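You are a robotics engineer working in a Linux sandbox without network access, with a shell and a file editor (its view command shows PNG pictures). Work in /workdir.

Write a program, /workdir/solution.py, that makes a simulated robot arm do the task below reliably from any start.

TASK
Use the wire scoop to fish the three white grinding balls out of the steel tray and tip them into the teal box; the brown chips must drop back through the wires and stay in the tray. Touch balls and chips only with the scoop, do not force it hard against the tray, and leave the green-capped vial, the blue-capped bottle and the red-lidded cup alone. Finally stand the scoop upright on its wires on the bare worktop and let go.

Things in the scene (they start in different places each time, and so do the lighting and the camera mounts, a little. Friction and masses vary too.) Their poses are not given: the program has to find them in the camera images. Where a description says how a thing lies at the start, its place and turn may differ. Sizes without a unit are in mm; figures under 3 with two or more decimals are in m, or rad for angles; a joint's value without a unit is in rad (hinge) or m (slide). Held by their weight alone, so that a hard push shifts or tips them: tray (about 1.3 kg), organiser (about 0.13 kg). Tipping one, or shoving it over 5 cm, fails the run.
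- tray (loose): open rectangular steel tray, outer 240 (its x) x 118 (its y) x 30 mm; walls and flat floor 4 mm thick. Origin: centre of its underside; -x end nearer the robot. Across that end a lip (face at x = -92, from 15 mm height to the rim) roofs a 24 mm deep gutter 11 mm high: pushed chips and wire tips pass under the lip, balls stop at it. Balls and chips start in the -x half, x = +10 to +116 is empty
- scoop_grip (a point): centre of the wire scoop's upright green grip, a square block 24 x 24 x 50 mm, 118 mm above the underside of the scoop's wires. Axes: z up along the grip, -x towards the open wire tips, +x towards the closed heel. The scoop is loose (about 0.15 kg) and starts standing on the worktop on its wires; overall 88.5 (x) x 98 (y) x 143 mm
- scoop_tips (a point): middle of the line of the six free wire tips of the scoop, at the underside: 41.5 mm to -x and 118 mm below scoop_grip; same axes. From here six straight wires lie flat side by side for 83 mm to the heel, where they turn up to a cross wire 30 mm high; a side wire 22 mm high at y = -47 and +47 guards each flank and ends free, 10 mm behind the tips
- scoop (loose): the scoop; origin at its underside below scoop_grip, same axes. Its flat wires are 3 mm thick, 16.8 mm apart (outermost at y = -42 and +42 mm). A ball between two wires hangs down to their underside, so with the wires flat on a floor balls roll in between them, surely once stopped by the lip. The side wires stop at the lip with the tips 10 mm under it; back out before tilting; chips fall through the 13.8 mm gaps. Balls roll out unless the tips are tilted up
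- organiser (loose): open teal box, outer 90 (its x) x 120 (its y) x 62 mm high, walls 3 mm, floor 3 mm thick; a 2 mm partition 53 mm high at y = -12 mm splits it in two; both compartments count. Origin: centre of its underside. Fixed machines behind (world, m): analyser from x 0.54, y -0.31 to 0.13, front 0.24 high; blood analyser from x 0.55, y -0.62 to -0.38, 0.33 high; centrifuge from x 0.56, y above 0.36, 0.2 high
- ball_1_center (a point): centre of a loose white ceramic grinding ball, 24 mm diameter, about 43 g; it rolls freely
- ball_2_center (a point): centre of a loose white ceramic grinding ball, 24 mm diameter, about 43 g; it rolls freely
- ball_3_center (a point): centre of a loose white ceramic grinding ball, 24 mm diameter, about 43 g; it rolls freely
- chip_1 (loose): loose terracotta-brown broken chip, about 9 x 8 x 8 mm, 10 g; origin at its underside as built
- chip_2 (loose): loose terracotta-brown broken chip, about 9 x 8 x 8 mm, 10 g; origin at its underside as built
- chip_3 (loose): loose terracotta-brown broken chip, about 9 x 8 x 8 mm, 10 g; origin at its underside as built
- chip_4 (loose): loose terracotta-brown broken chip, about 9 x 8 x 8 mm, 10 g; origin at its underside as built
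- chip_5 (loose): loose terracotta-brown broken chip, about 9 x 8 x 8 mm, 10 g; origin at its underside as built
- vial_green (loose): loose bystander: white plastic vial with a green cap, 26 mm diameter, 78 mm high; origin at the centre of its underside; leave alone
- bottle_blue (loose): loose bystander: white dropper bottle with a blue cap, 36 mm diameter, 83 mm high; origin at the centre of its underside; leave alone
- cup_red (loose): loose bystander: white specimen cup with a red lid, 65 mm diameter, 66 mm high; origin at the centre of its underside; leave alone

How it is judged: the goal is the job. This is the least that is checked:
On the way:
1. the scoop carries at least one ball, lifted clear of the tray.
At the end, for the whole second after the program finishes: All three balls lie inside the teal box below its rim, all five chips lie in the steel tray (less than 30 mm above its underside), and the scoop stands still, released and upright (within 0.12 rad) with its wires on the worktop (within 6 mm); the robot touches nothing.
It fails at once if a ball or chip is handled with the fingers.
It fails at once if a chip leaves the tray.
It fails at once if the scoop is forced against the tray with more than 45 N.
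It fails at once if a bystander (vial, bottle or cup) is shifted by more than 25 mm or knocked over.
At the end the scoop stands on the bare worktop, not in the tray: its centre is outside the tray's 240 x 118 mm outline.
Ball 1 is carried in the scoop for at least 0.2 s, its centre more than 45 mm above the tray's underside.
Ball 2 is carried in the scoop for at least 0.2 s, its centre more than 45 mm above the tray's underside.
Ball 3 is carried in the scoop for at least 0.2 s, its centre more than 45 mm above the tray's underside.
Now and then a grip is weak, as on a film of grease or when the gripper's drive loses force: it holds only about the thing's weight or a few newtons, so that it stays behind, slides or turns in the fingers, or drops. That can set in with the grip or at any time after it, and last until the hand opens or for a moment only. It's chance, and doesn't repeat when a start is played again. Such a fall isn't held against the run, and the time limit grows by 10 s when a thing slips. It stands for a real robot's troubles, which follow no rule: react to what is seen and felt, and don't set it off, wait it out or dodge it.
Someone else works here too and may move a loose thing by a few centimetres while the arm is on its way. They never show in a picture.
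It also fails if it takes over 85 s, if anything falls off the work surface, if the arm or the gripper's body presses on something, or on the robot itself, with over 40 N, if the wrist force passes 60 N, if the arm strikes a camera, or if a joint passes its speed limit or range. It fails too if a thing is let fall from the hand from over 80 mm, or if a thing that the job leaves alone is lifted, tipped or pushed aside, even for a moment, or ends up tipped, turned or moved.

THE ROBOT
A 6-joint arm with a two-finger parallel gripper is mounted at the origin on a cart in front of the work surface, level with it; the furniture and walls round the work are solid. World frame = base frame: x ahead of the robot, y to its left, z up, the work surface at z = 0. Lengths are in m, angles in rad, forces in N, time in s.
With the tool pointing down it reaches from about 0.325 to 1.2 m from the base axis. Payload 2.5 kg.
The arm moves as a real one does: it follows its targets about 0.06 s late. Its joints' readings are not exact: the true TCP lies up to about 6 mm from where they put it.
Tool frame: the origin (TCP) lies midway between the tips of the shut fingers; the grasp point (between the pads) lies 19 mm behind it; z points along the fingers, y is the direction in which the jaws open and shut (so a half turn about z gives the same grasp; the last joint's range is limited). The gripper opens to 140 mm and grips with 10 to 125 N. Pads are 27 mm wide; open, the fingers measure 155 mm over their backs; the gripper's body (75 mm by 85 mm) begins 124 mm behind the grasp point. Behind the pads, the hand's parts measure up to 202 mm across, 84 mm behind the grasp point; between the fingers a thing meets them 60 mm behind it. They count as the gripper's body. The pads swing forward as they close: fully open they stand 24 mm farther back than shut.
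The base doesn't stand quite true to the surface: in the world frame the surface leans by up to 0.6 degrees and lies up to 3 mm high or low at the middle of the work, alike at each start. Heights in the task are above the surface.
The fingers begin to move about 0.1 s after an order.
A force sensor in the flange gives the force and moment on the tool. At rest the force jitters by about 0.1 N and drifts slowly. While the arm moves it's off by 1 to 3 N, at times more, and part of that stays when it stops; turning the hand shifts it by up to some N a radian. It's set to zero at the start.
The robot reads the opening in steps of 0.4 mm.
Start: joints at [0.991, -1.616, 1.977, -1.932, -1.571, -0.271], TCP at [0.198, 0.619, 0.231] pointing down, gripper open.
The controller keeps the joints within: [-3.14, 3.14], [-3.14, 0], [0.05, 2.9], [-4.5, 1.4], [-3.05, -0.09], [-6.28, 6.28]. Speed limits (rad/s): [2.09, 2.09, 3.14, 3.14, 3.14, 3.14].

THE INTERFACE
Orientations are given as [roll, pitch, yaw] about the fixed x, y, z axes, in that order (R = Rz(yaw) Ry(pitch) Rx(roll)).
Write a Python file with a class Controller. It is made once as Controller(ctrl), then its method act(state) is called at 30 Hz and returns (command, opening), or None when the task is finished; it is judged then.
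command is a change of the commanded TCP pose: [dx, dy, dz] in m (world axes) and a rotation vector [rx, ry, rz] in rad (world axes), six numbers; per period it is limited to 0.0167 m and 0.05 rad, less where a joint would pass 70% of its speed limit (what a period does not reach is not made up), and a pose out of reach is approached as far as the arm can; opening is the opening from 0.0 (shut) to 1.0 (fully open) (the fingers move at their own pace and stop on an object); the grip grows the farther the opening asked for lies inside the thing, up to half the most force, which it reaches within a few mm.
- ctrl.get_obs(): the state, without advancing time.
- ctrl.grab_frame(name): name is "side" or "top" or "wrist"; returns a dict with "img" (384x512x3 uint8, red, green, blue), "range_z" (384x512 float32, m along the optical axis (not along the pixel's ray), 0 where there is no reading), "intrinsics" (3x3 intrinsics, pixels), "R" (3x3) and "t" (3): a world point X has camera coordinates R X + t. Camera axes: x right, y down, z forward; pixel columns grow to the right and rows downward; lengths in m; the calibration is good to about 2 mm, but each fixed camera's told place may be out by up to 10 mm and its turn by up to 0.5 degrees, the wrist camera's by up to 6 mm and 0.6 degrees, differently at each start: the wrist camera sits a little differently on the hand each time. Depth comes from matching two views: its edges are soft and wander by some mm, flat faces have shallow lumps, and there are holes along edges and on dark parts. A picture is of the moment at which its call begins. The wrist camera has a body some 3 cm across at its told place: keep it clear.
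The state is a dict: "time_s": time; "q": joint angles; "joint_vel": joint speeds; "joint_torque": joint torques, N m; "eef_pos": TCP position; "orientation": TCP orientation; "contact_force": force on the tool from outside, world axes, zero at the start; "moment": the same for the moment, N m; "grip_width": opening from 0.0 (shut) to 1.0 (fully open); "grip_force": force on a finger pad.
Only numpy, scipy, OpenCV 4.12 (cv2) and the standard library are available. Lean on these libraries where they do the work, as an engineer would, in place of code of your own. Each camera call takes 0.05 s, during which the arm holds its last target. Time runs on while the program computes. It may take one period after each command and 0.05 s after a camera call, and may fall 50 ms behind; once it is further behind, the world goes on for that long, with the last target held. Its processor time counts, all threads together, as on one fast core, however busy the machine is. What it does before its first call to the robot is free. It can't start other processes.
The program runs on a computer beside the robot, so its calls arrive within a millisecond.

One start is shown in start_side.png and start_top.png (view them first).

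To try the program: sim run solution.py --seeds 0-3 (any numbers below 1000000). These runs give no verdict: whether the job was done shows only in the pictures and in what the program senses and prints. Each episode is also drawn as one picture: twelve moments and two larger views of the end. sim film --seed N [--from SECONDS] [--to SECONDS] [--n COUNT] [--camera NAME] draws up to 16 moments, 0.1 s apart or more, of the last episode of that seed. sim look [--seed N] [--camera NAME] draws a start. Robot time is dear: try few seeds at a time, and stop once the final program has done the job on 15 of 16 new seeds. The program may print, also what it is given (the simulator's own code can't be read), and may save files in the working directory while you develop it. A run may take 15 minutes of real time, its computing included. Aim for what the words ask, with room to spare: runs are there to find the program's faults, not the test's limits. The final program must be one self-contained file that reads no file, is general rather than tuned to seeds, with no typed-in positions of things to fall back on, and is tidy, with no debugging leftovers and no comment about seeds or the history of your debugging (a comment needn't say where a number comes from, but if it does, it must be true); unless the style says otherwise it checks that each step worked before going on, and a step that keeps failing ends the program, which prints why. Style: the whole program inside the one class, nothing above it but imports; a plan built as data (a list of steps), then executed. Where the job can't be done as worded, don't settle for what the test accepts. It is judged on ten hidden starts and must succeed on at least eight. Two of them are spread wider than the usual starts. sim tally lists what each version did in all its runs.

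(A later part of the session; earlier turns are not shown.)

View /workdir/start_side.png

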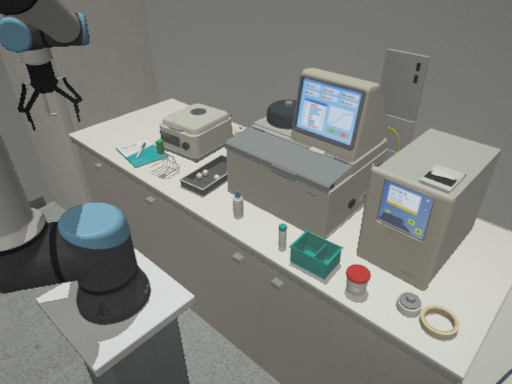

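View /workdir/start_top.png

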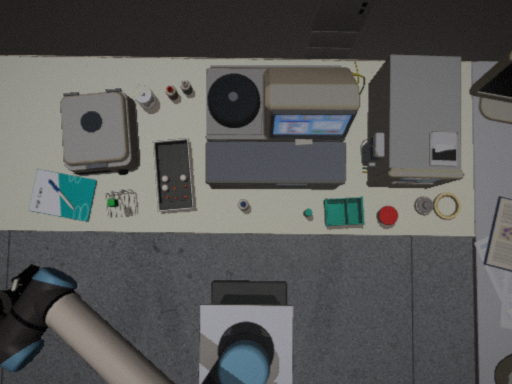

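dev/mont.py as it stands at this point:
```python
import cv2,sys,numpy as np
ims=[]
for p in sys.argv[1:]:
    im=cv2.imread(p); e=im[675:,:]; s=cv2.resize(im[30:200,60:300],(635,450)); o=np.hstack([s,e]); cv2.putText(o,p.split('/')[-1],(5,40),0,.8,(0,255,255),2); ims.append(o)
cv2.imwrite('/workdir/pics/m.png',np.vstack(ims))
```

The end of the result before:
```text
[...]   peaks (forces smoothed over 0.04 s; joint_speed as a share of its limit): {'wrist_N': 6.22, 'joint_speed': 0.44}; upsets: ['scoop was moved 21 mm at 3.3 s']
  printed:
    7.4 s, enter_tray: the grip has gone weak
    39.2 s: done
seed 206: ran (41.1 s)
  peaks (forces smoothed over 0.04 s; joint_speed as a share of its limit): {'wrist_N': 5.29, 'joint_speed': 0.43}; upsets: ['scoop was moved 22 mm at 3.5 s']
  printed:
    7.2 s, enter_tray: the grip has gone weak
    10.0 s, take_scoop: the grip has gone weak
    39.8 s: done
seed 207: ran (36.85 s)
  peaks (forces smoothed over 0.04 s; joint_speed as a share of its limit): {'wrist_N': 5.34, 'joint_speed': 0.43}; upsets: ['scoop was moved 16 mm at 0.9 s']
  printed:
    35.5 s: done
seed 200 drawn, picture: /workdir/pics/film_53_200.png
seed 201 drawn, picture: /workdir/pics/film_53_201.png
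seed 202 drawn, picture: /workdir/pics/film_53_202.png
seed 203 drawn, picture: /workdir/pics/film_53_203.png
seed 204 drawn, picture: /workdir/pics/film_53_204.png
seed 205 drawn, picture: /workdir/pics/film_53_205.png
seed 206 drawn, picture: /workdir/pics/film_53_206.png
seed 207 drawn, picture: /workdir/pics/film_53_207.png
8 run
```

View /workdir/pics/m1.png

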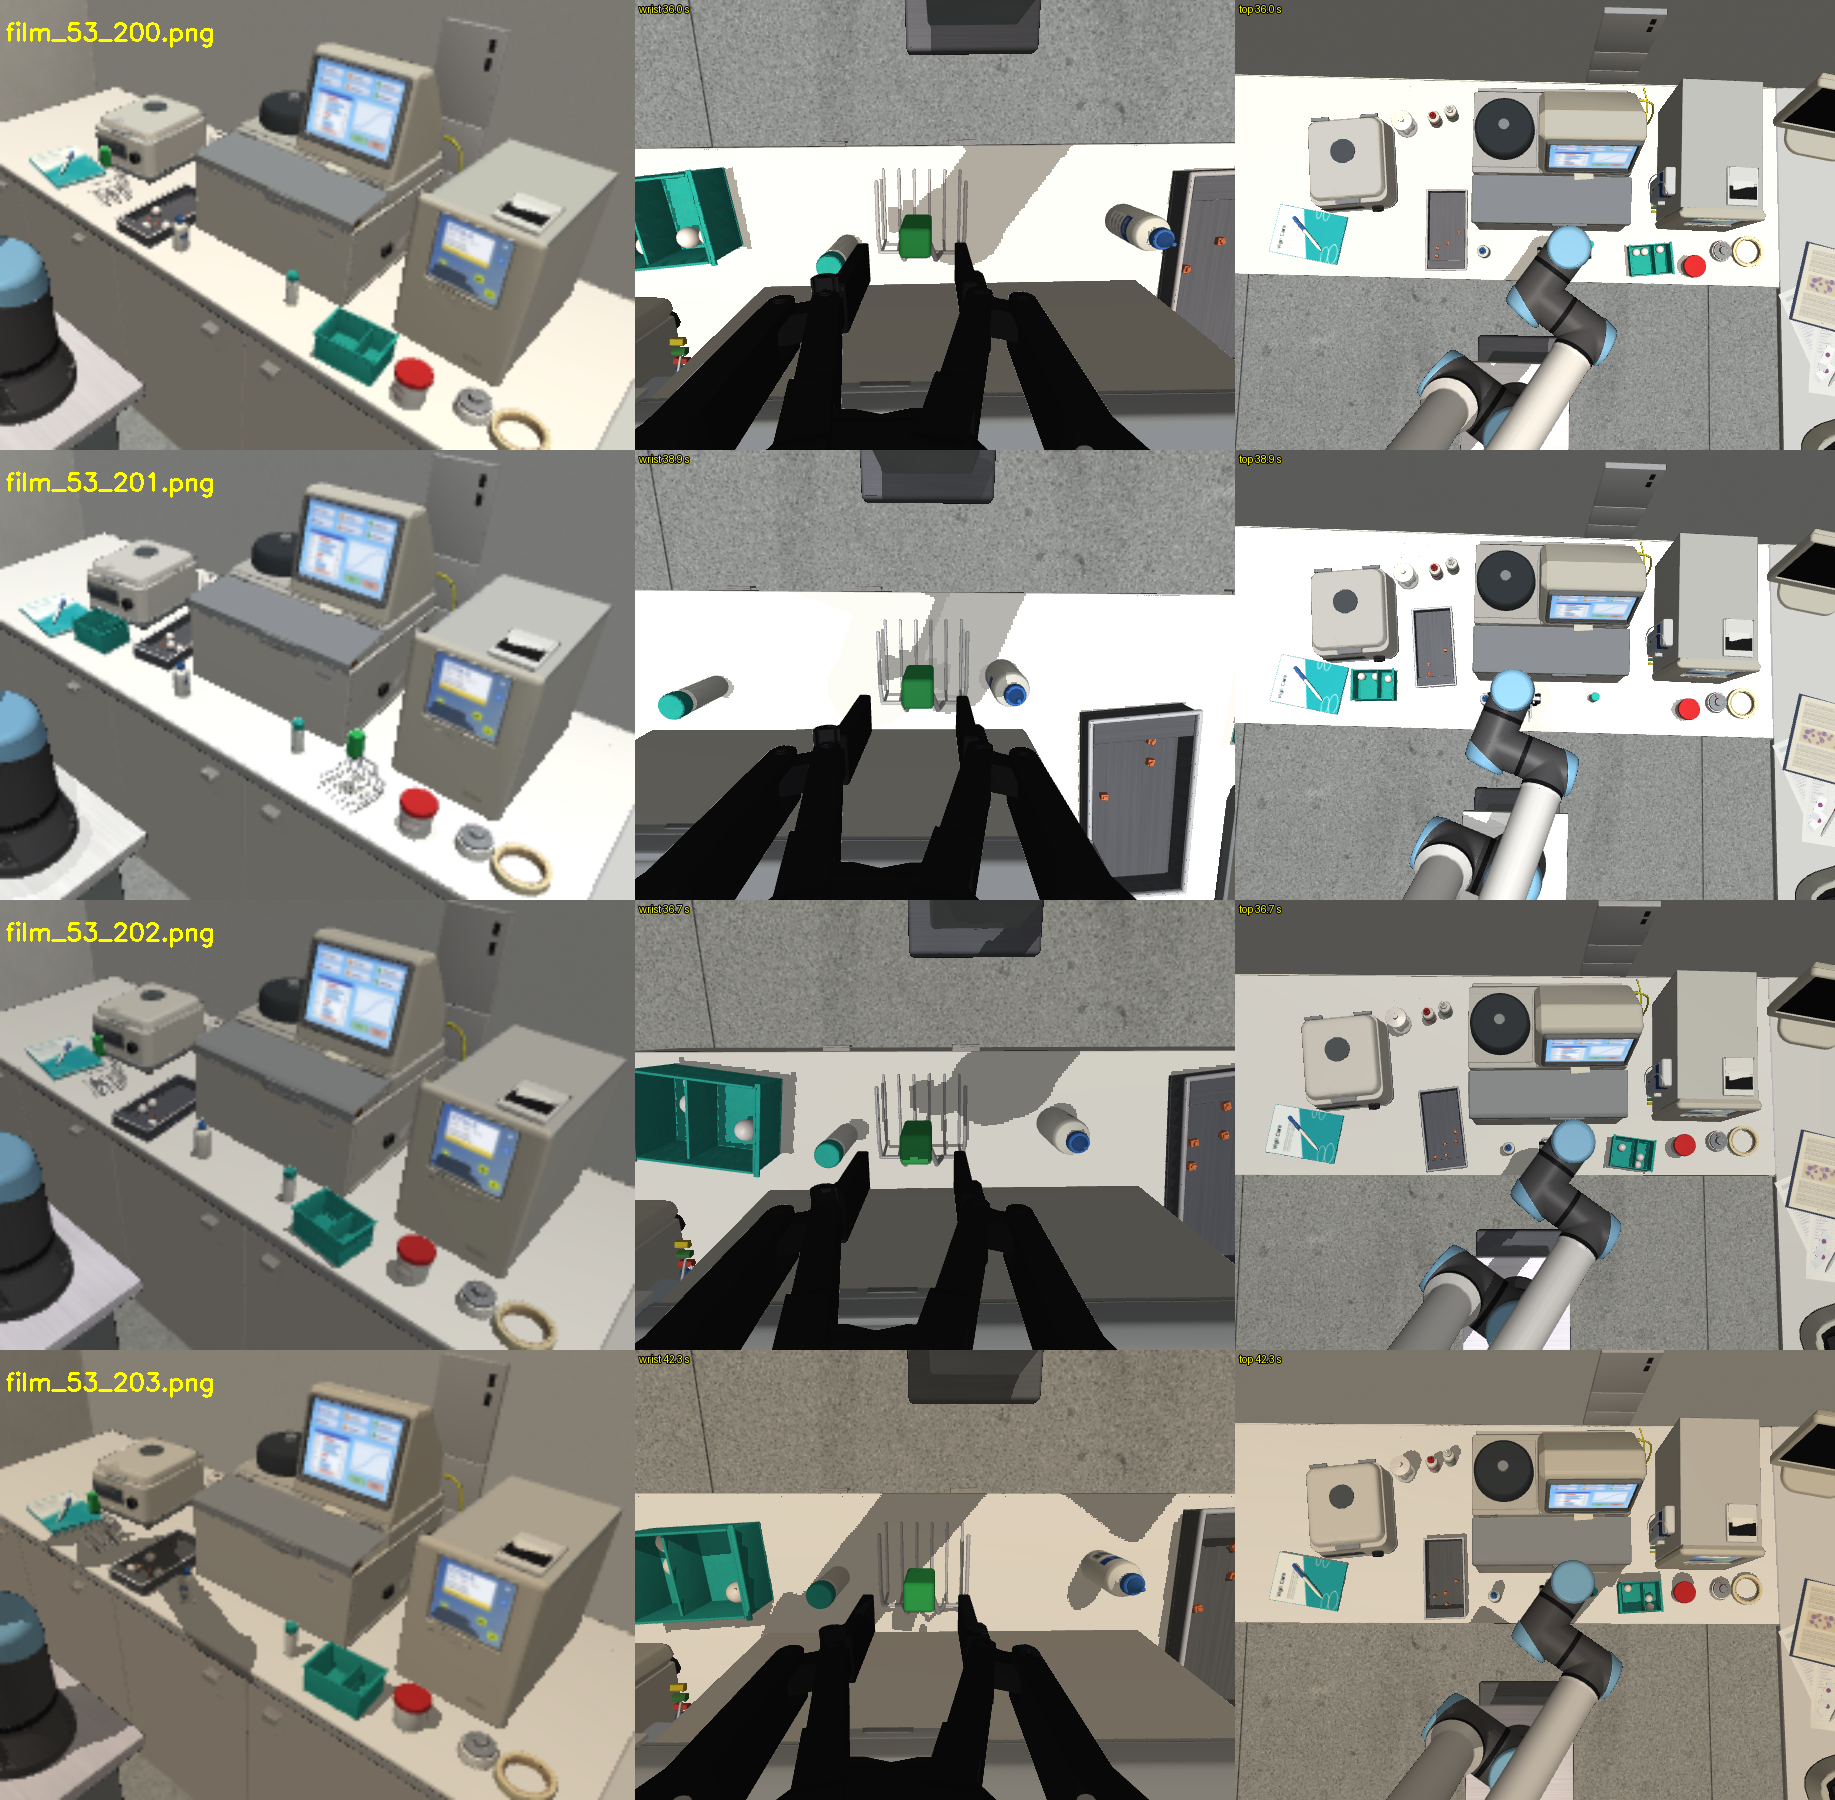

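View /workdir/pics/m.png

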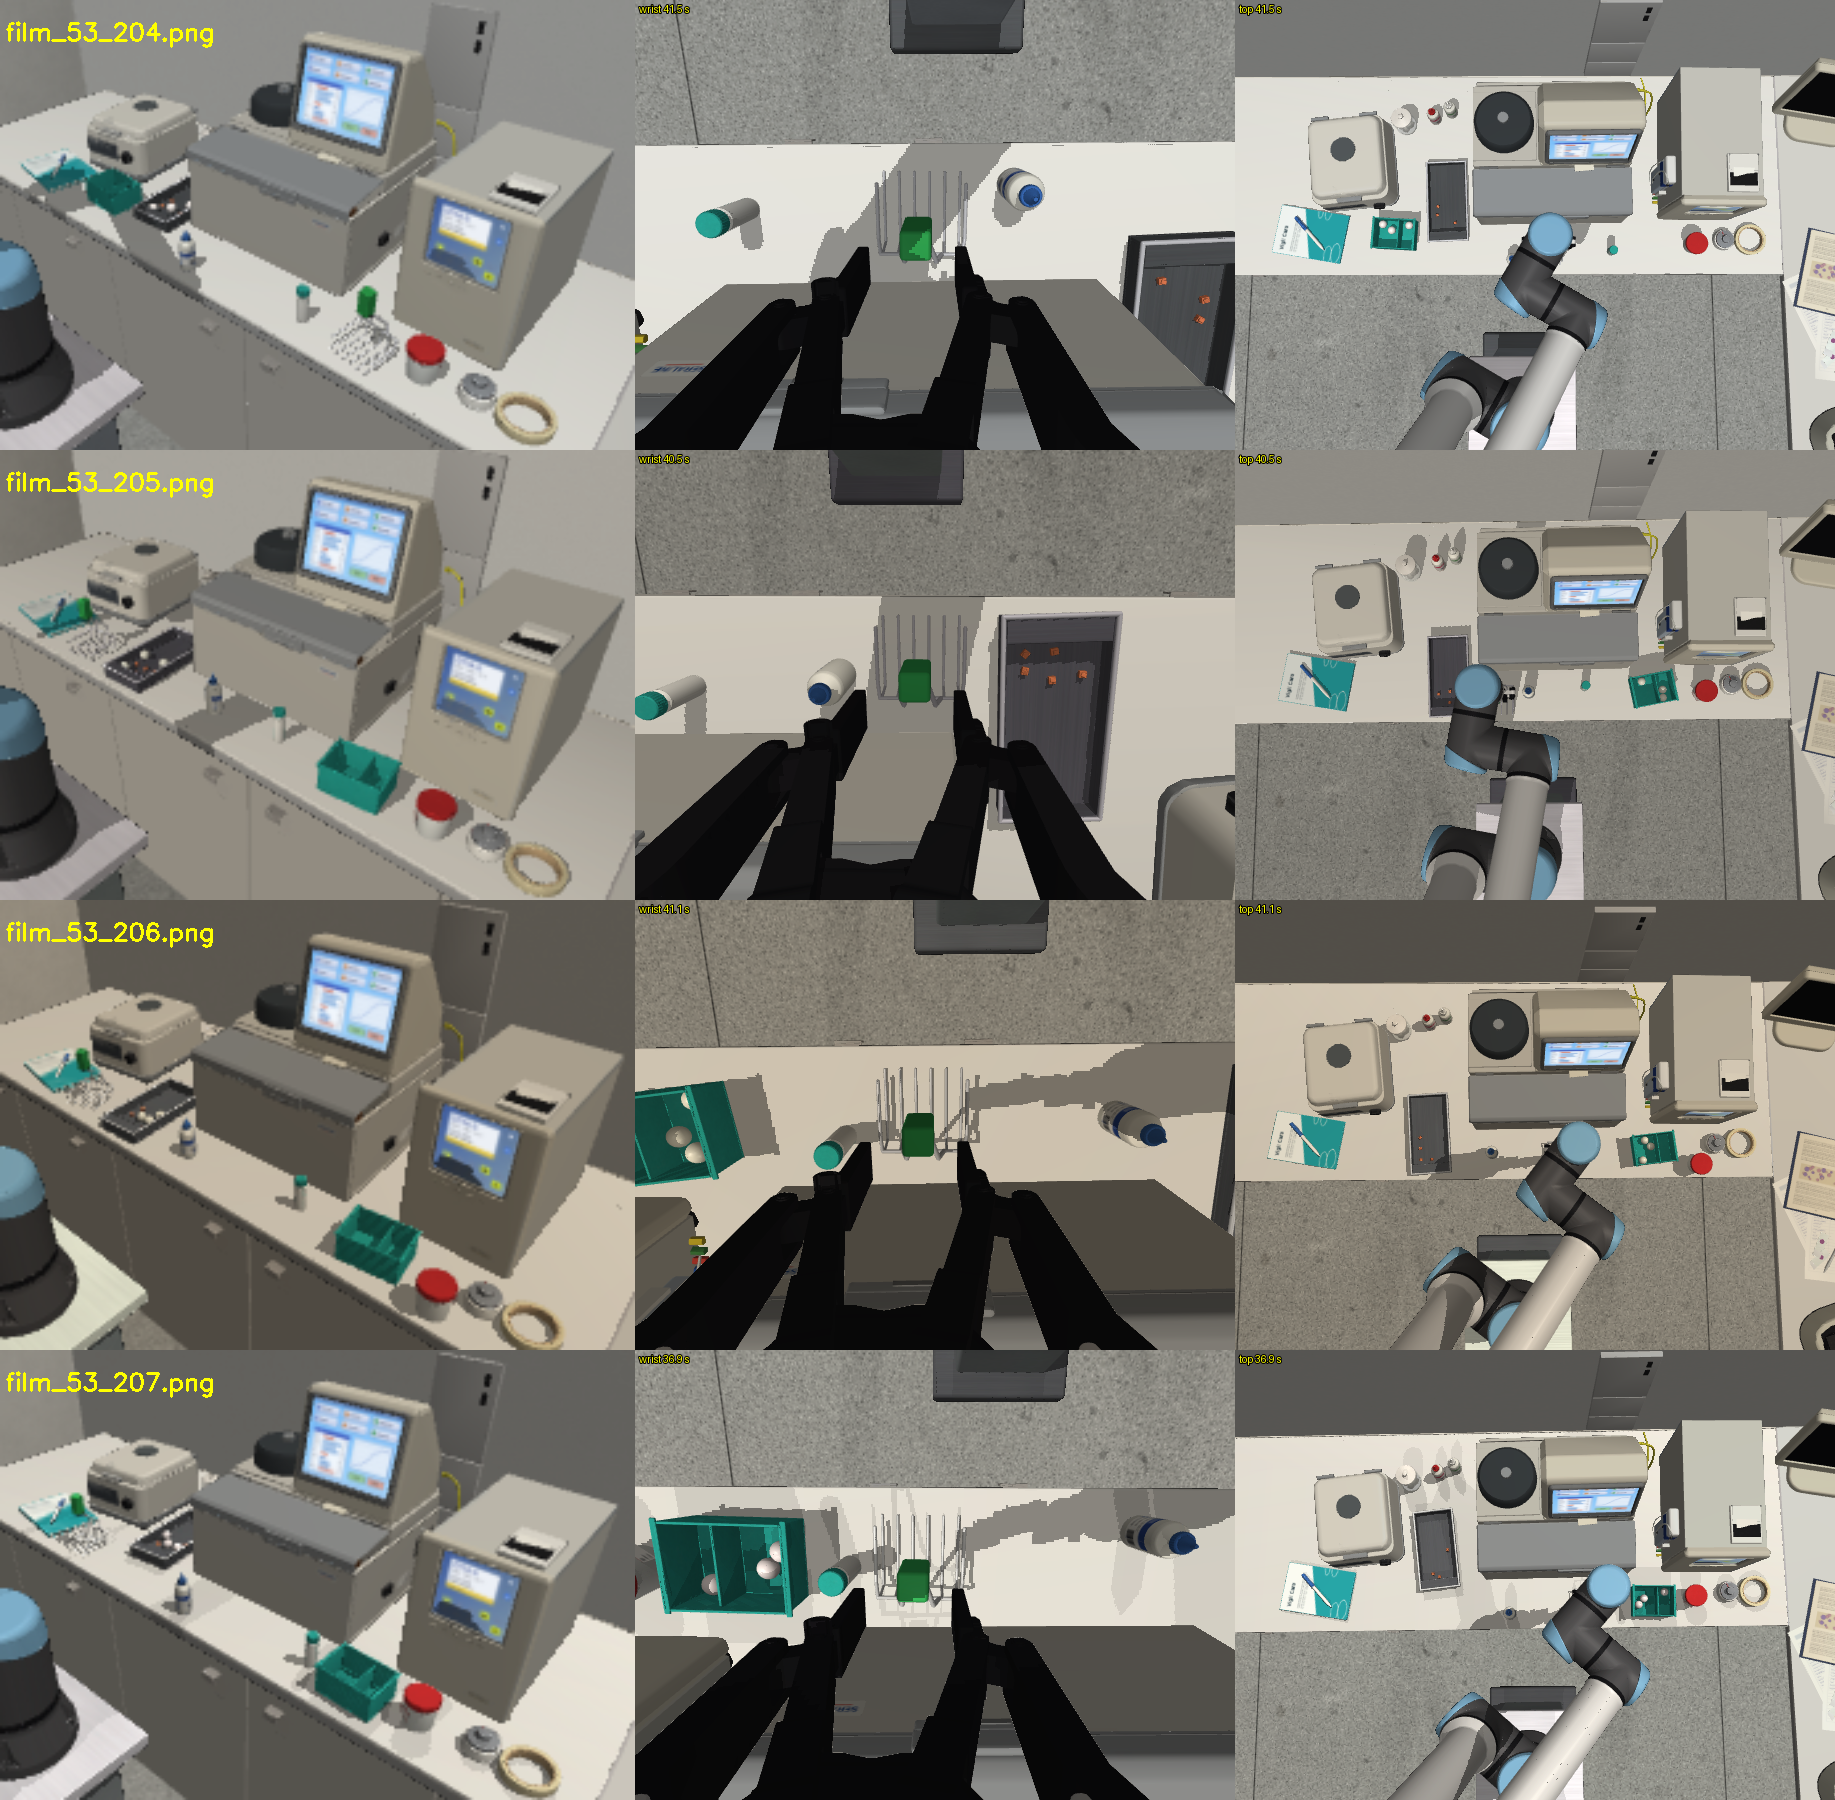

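```bash
cd /workdir; sim film --seed 201 --from 14 --to 21.5 --n 8 --camera wrist;  sim film --seed 204 --from 16.5 --to 24 --n 8 --camera wrist; sim film --seed 207 --from 12 --to 19.5 --n 8 --camera wrist; python3 - <<'E'
import cv2,glob,os,numpy as np
rows=[]
for s in (201,204,207):
    im=cv2.imread(max(glob.glob('pics/part_*_%d.png'%s),key=os.path.getmtime))
    rows.append(np.hstack([cv2.resize(im[(i//3)*300+10:(i//3)*300+200,(i%3)*400+135:(i%3)*400+255],None,fx=2,fy=2,interpolation=cv2.INTER_CUBIC) for i in range(8)]))
cv2.imwrite('pics/a.png',np.vstack(rows))
E
sim run solution.py --seeds 208-215; cd dev; F=$(ls -t ../pics/film_* | head -8|sort); python3 mont.py $(echo "$F"|head -4); cp ../pics/m.png ../pics/m1.png;  python3 mont.py $(echo "$F"|tail -4)
```

View /workdir/pics/a.png

View /workdir/pics/m1.png

View /workdir/pics/m.png

```text
picture: /workdir/pics/part_6_201.png
picture: /workdir/pics/part_7_204.png
picture: /workdir/pics/part_8_207.png
seed 208: ran (36.18 s)
  peaks (forces smoothed over 0.04 s; joint_speed as a share of its limit): {'wrist_N': 6.0, 'joint_speed': 0.44}
  printed:
    34.8 s: done
seed 209: ran (37.48 s)
  peaks (forces smoothed over 0.04 s; joint_speed as a share of its limit): {'wrist_N': 5.77, 'joint_speed': 0.57}
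  printed:
    36.1 s: done
seed 210: ran (37.9 s)
  peaks (forces smoothed over 0.04 s; joint_speed as a share of its limit): {'wrist_N': 5.61, 'joint_speed': 0.44}; upsets: ['scoop was moved 23 mm at 3.4 s']
  printed:
    36.5 s: done
seed 211: ran (39.4 s)
  peaks (forces smoothed over 0.04 s; joint_speed as a share of its limit): {'wrist_N': 5.51, 'joint_speed': 0.55}; upsets: ['scoop was moved 22 mm at 4.2 s']
  printed:
    38.0 s: done
seed 212: ran (38.85 s)
  peaks (forces smoothed over 0.04 s; joint_speed as a share of its limit): {'wrist_N': 5.72, 'joint_speed': 0.55}
  printed:
    37.5 s: done
seed 213: ran (36.28 s)
  peaks (forces smoothed over 0.04 s; joint_speed as a share of its limit): {'wrist_N': 5.3, 'joint_speed': 0.43}
  printed:
    34.9 s: done
seed 214: ran (36.45 s)
  peaks (forces smoothed over 0.04 s; joint_speed as a share of its limit): {'wrist_N': 5.59, 'joint_speed': 0.43}; upsets: ['scoop was moved 24 mm at 2.0 s']
  printed:
    35.1 s: done
seed 215: ran (38.68 s)
  peaks (forces smoothed over 0.04 s; joint_speed as a share of its limit): {'wrist_N': 5.76, 'joint_speed': 0.54}; upsets: ['scoop was moved 25 mm at 3.1 s']
  printed:
    37.3 s: done
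seed 208 drawn, picture: /workdir/pics/film_61_208.png
seed 209 drawn, picture: /workdir/pics/film_61_209.png
seed 210 drawn, picture: /workdir/pics/film_61_210.png
seed 211 drawn, picture: /workdir/pics/film_61_211.png
seed 212 drawn, picture: /workdir/pics/film_61_212.png
seed 213 drawn, picture: /workdir/pics/film_61_213.png
seed 214 drawn, picture: /workdir/pics/film_61_214.png
seed 215 drawn, picture: /workdir/pics/film_61_215.png
8 run
```

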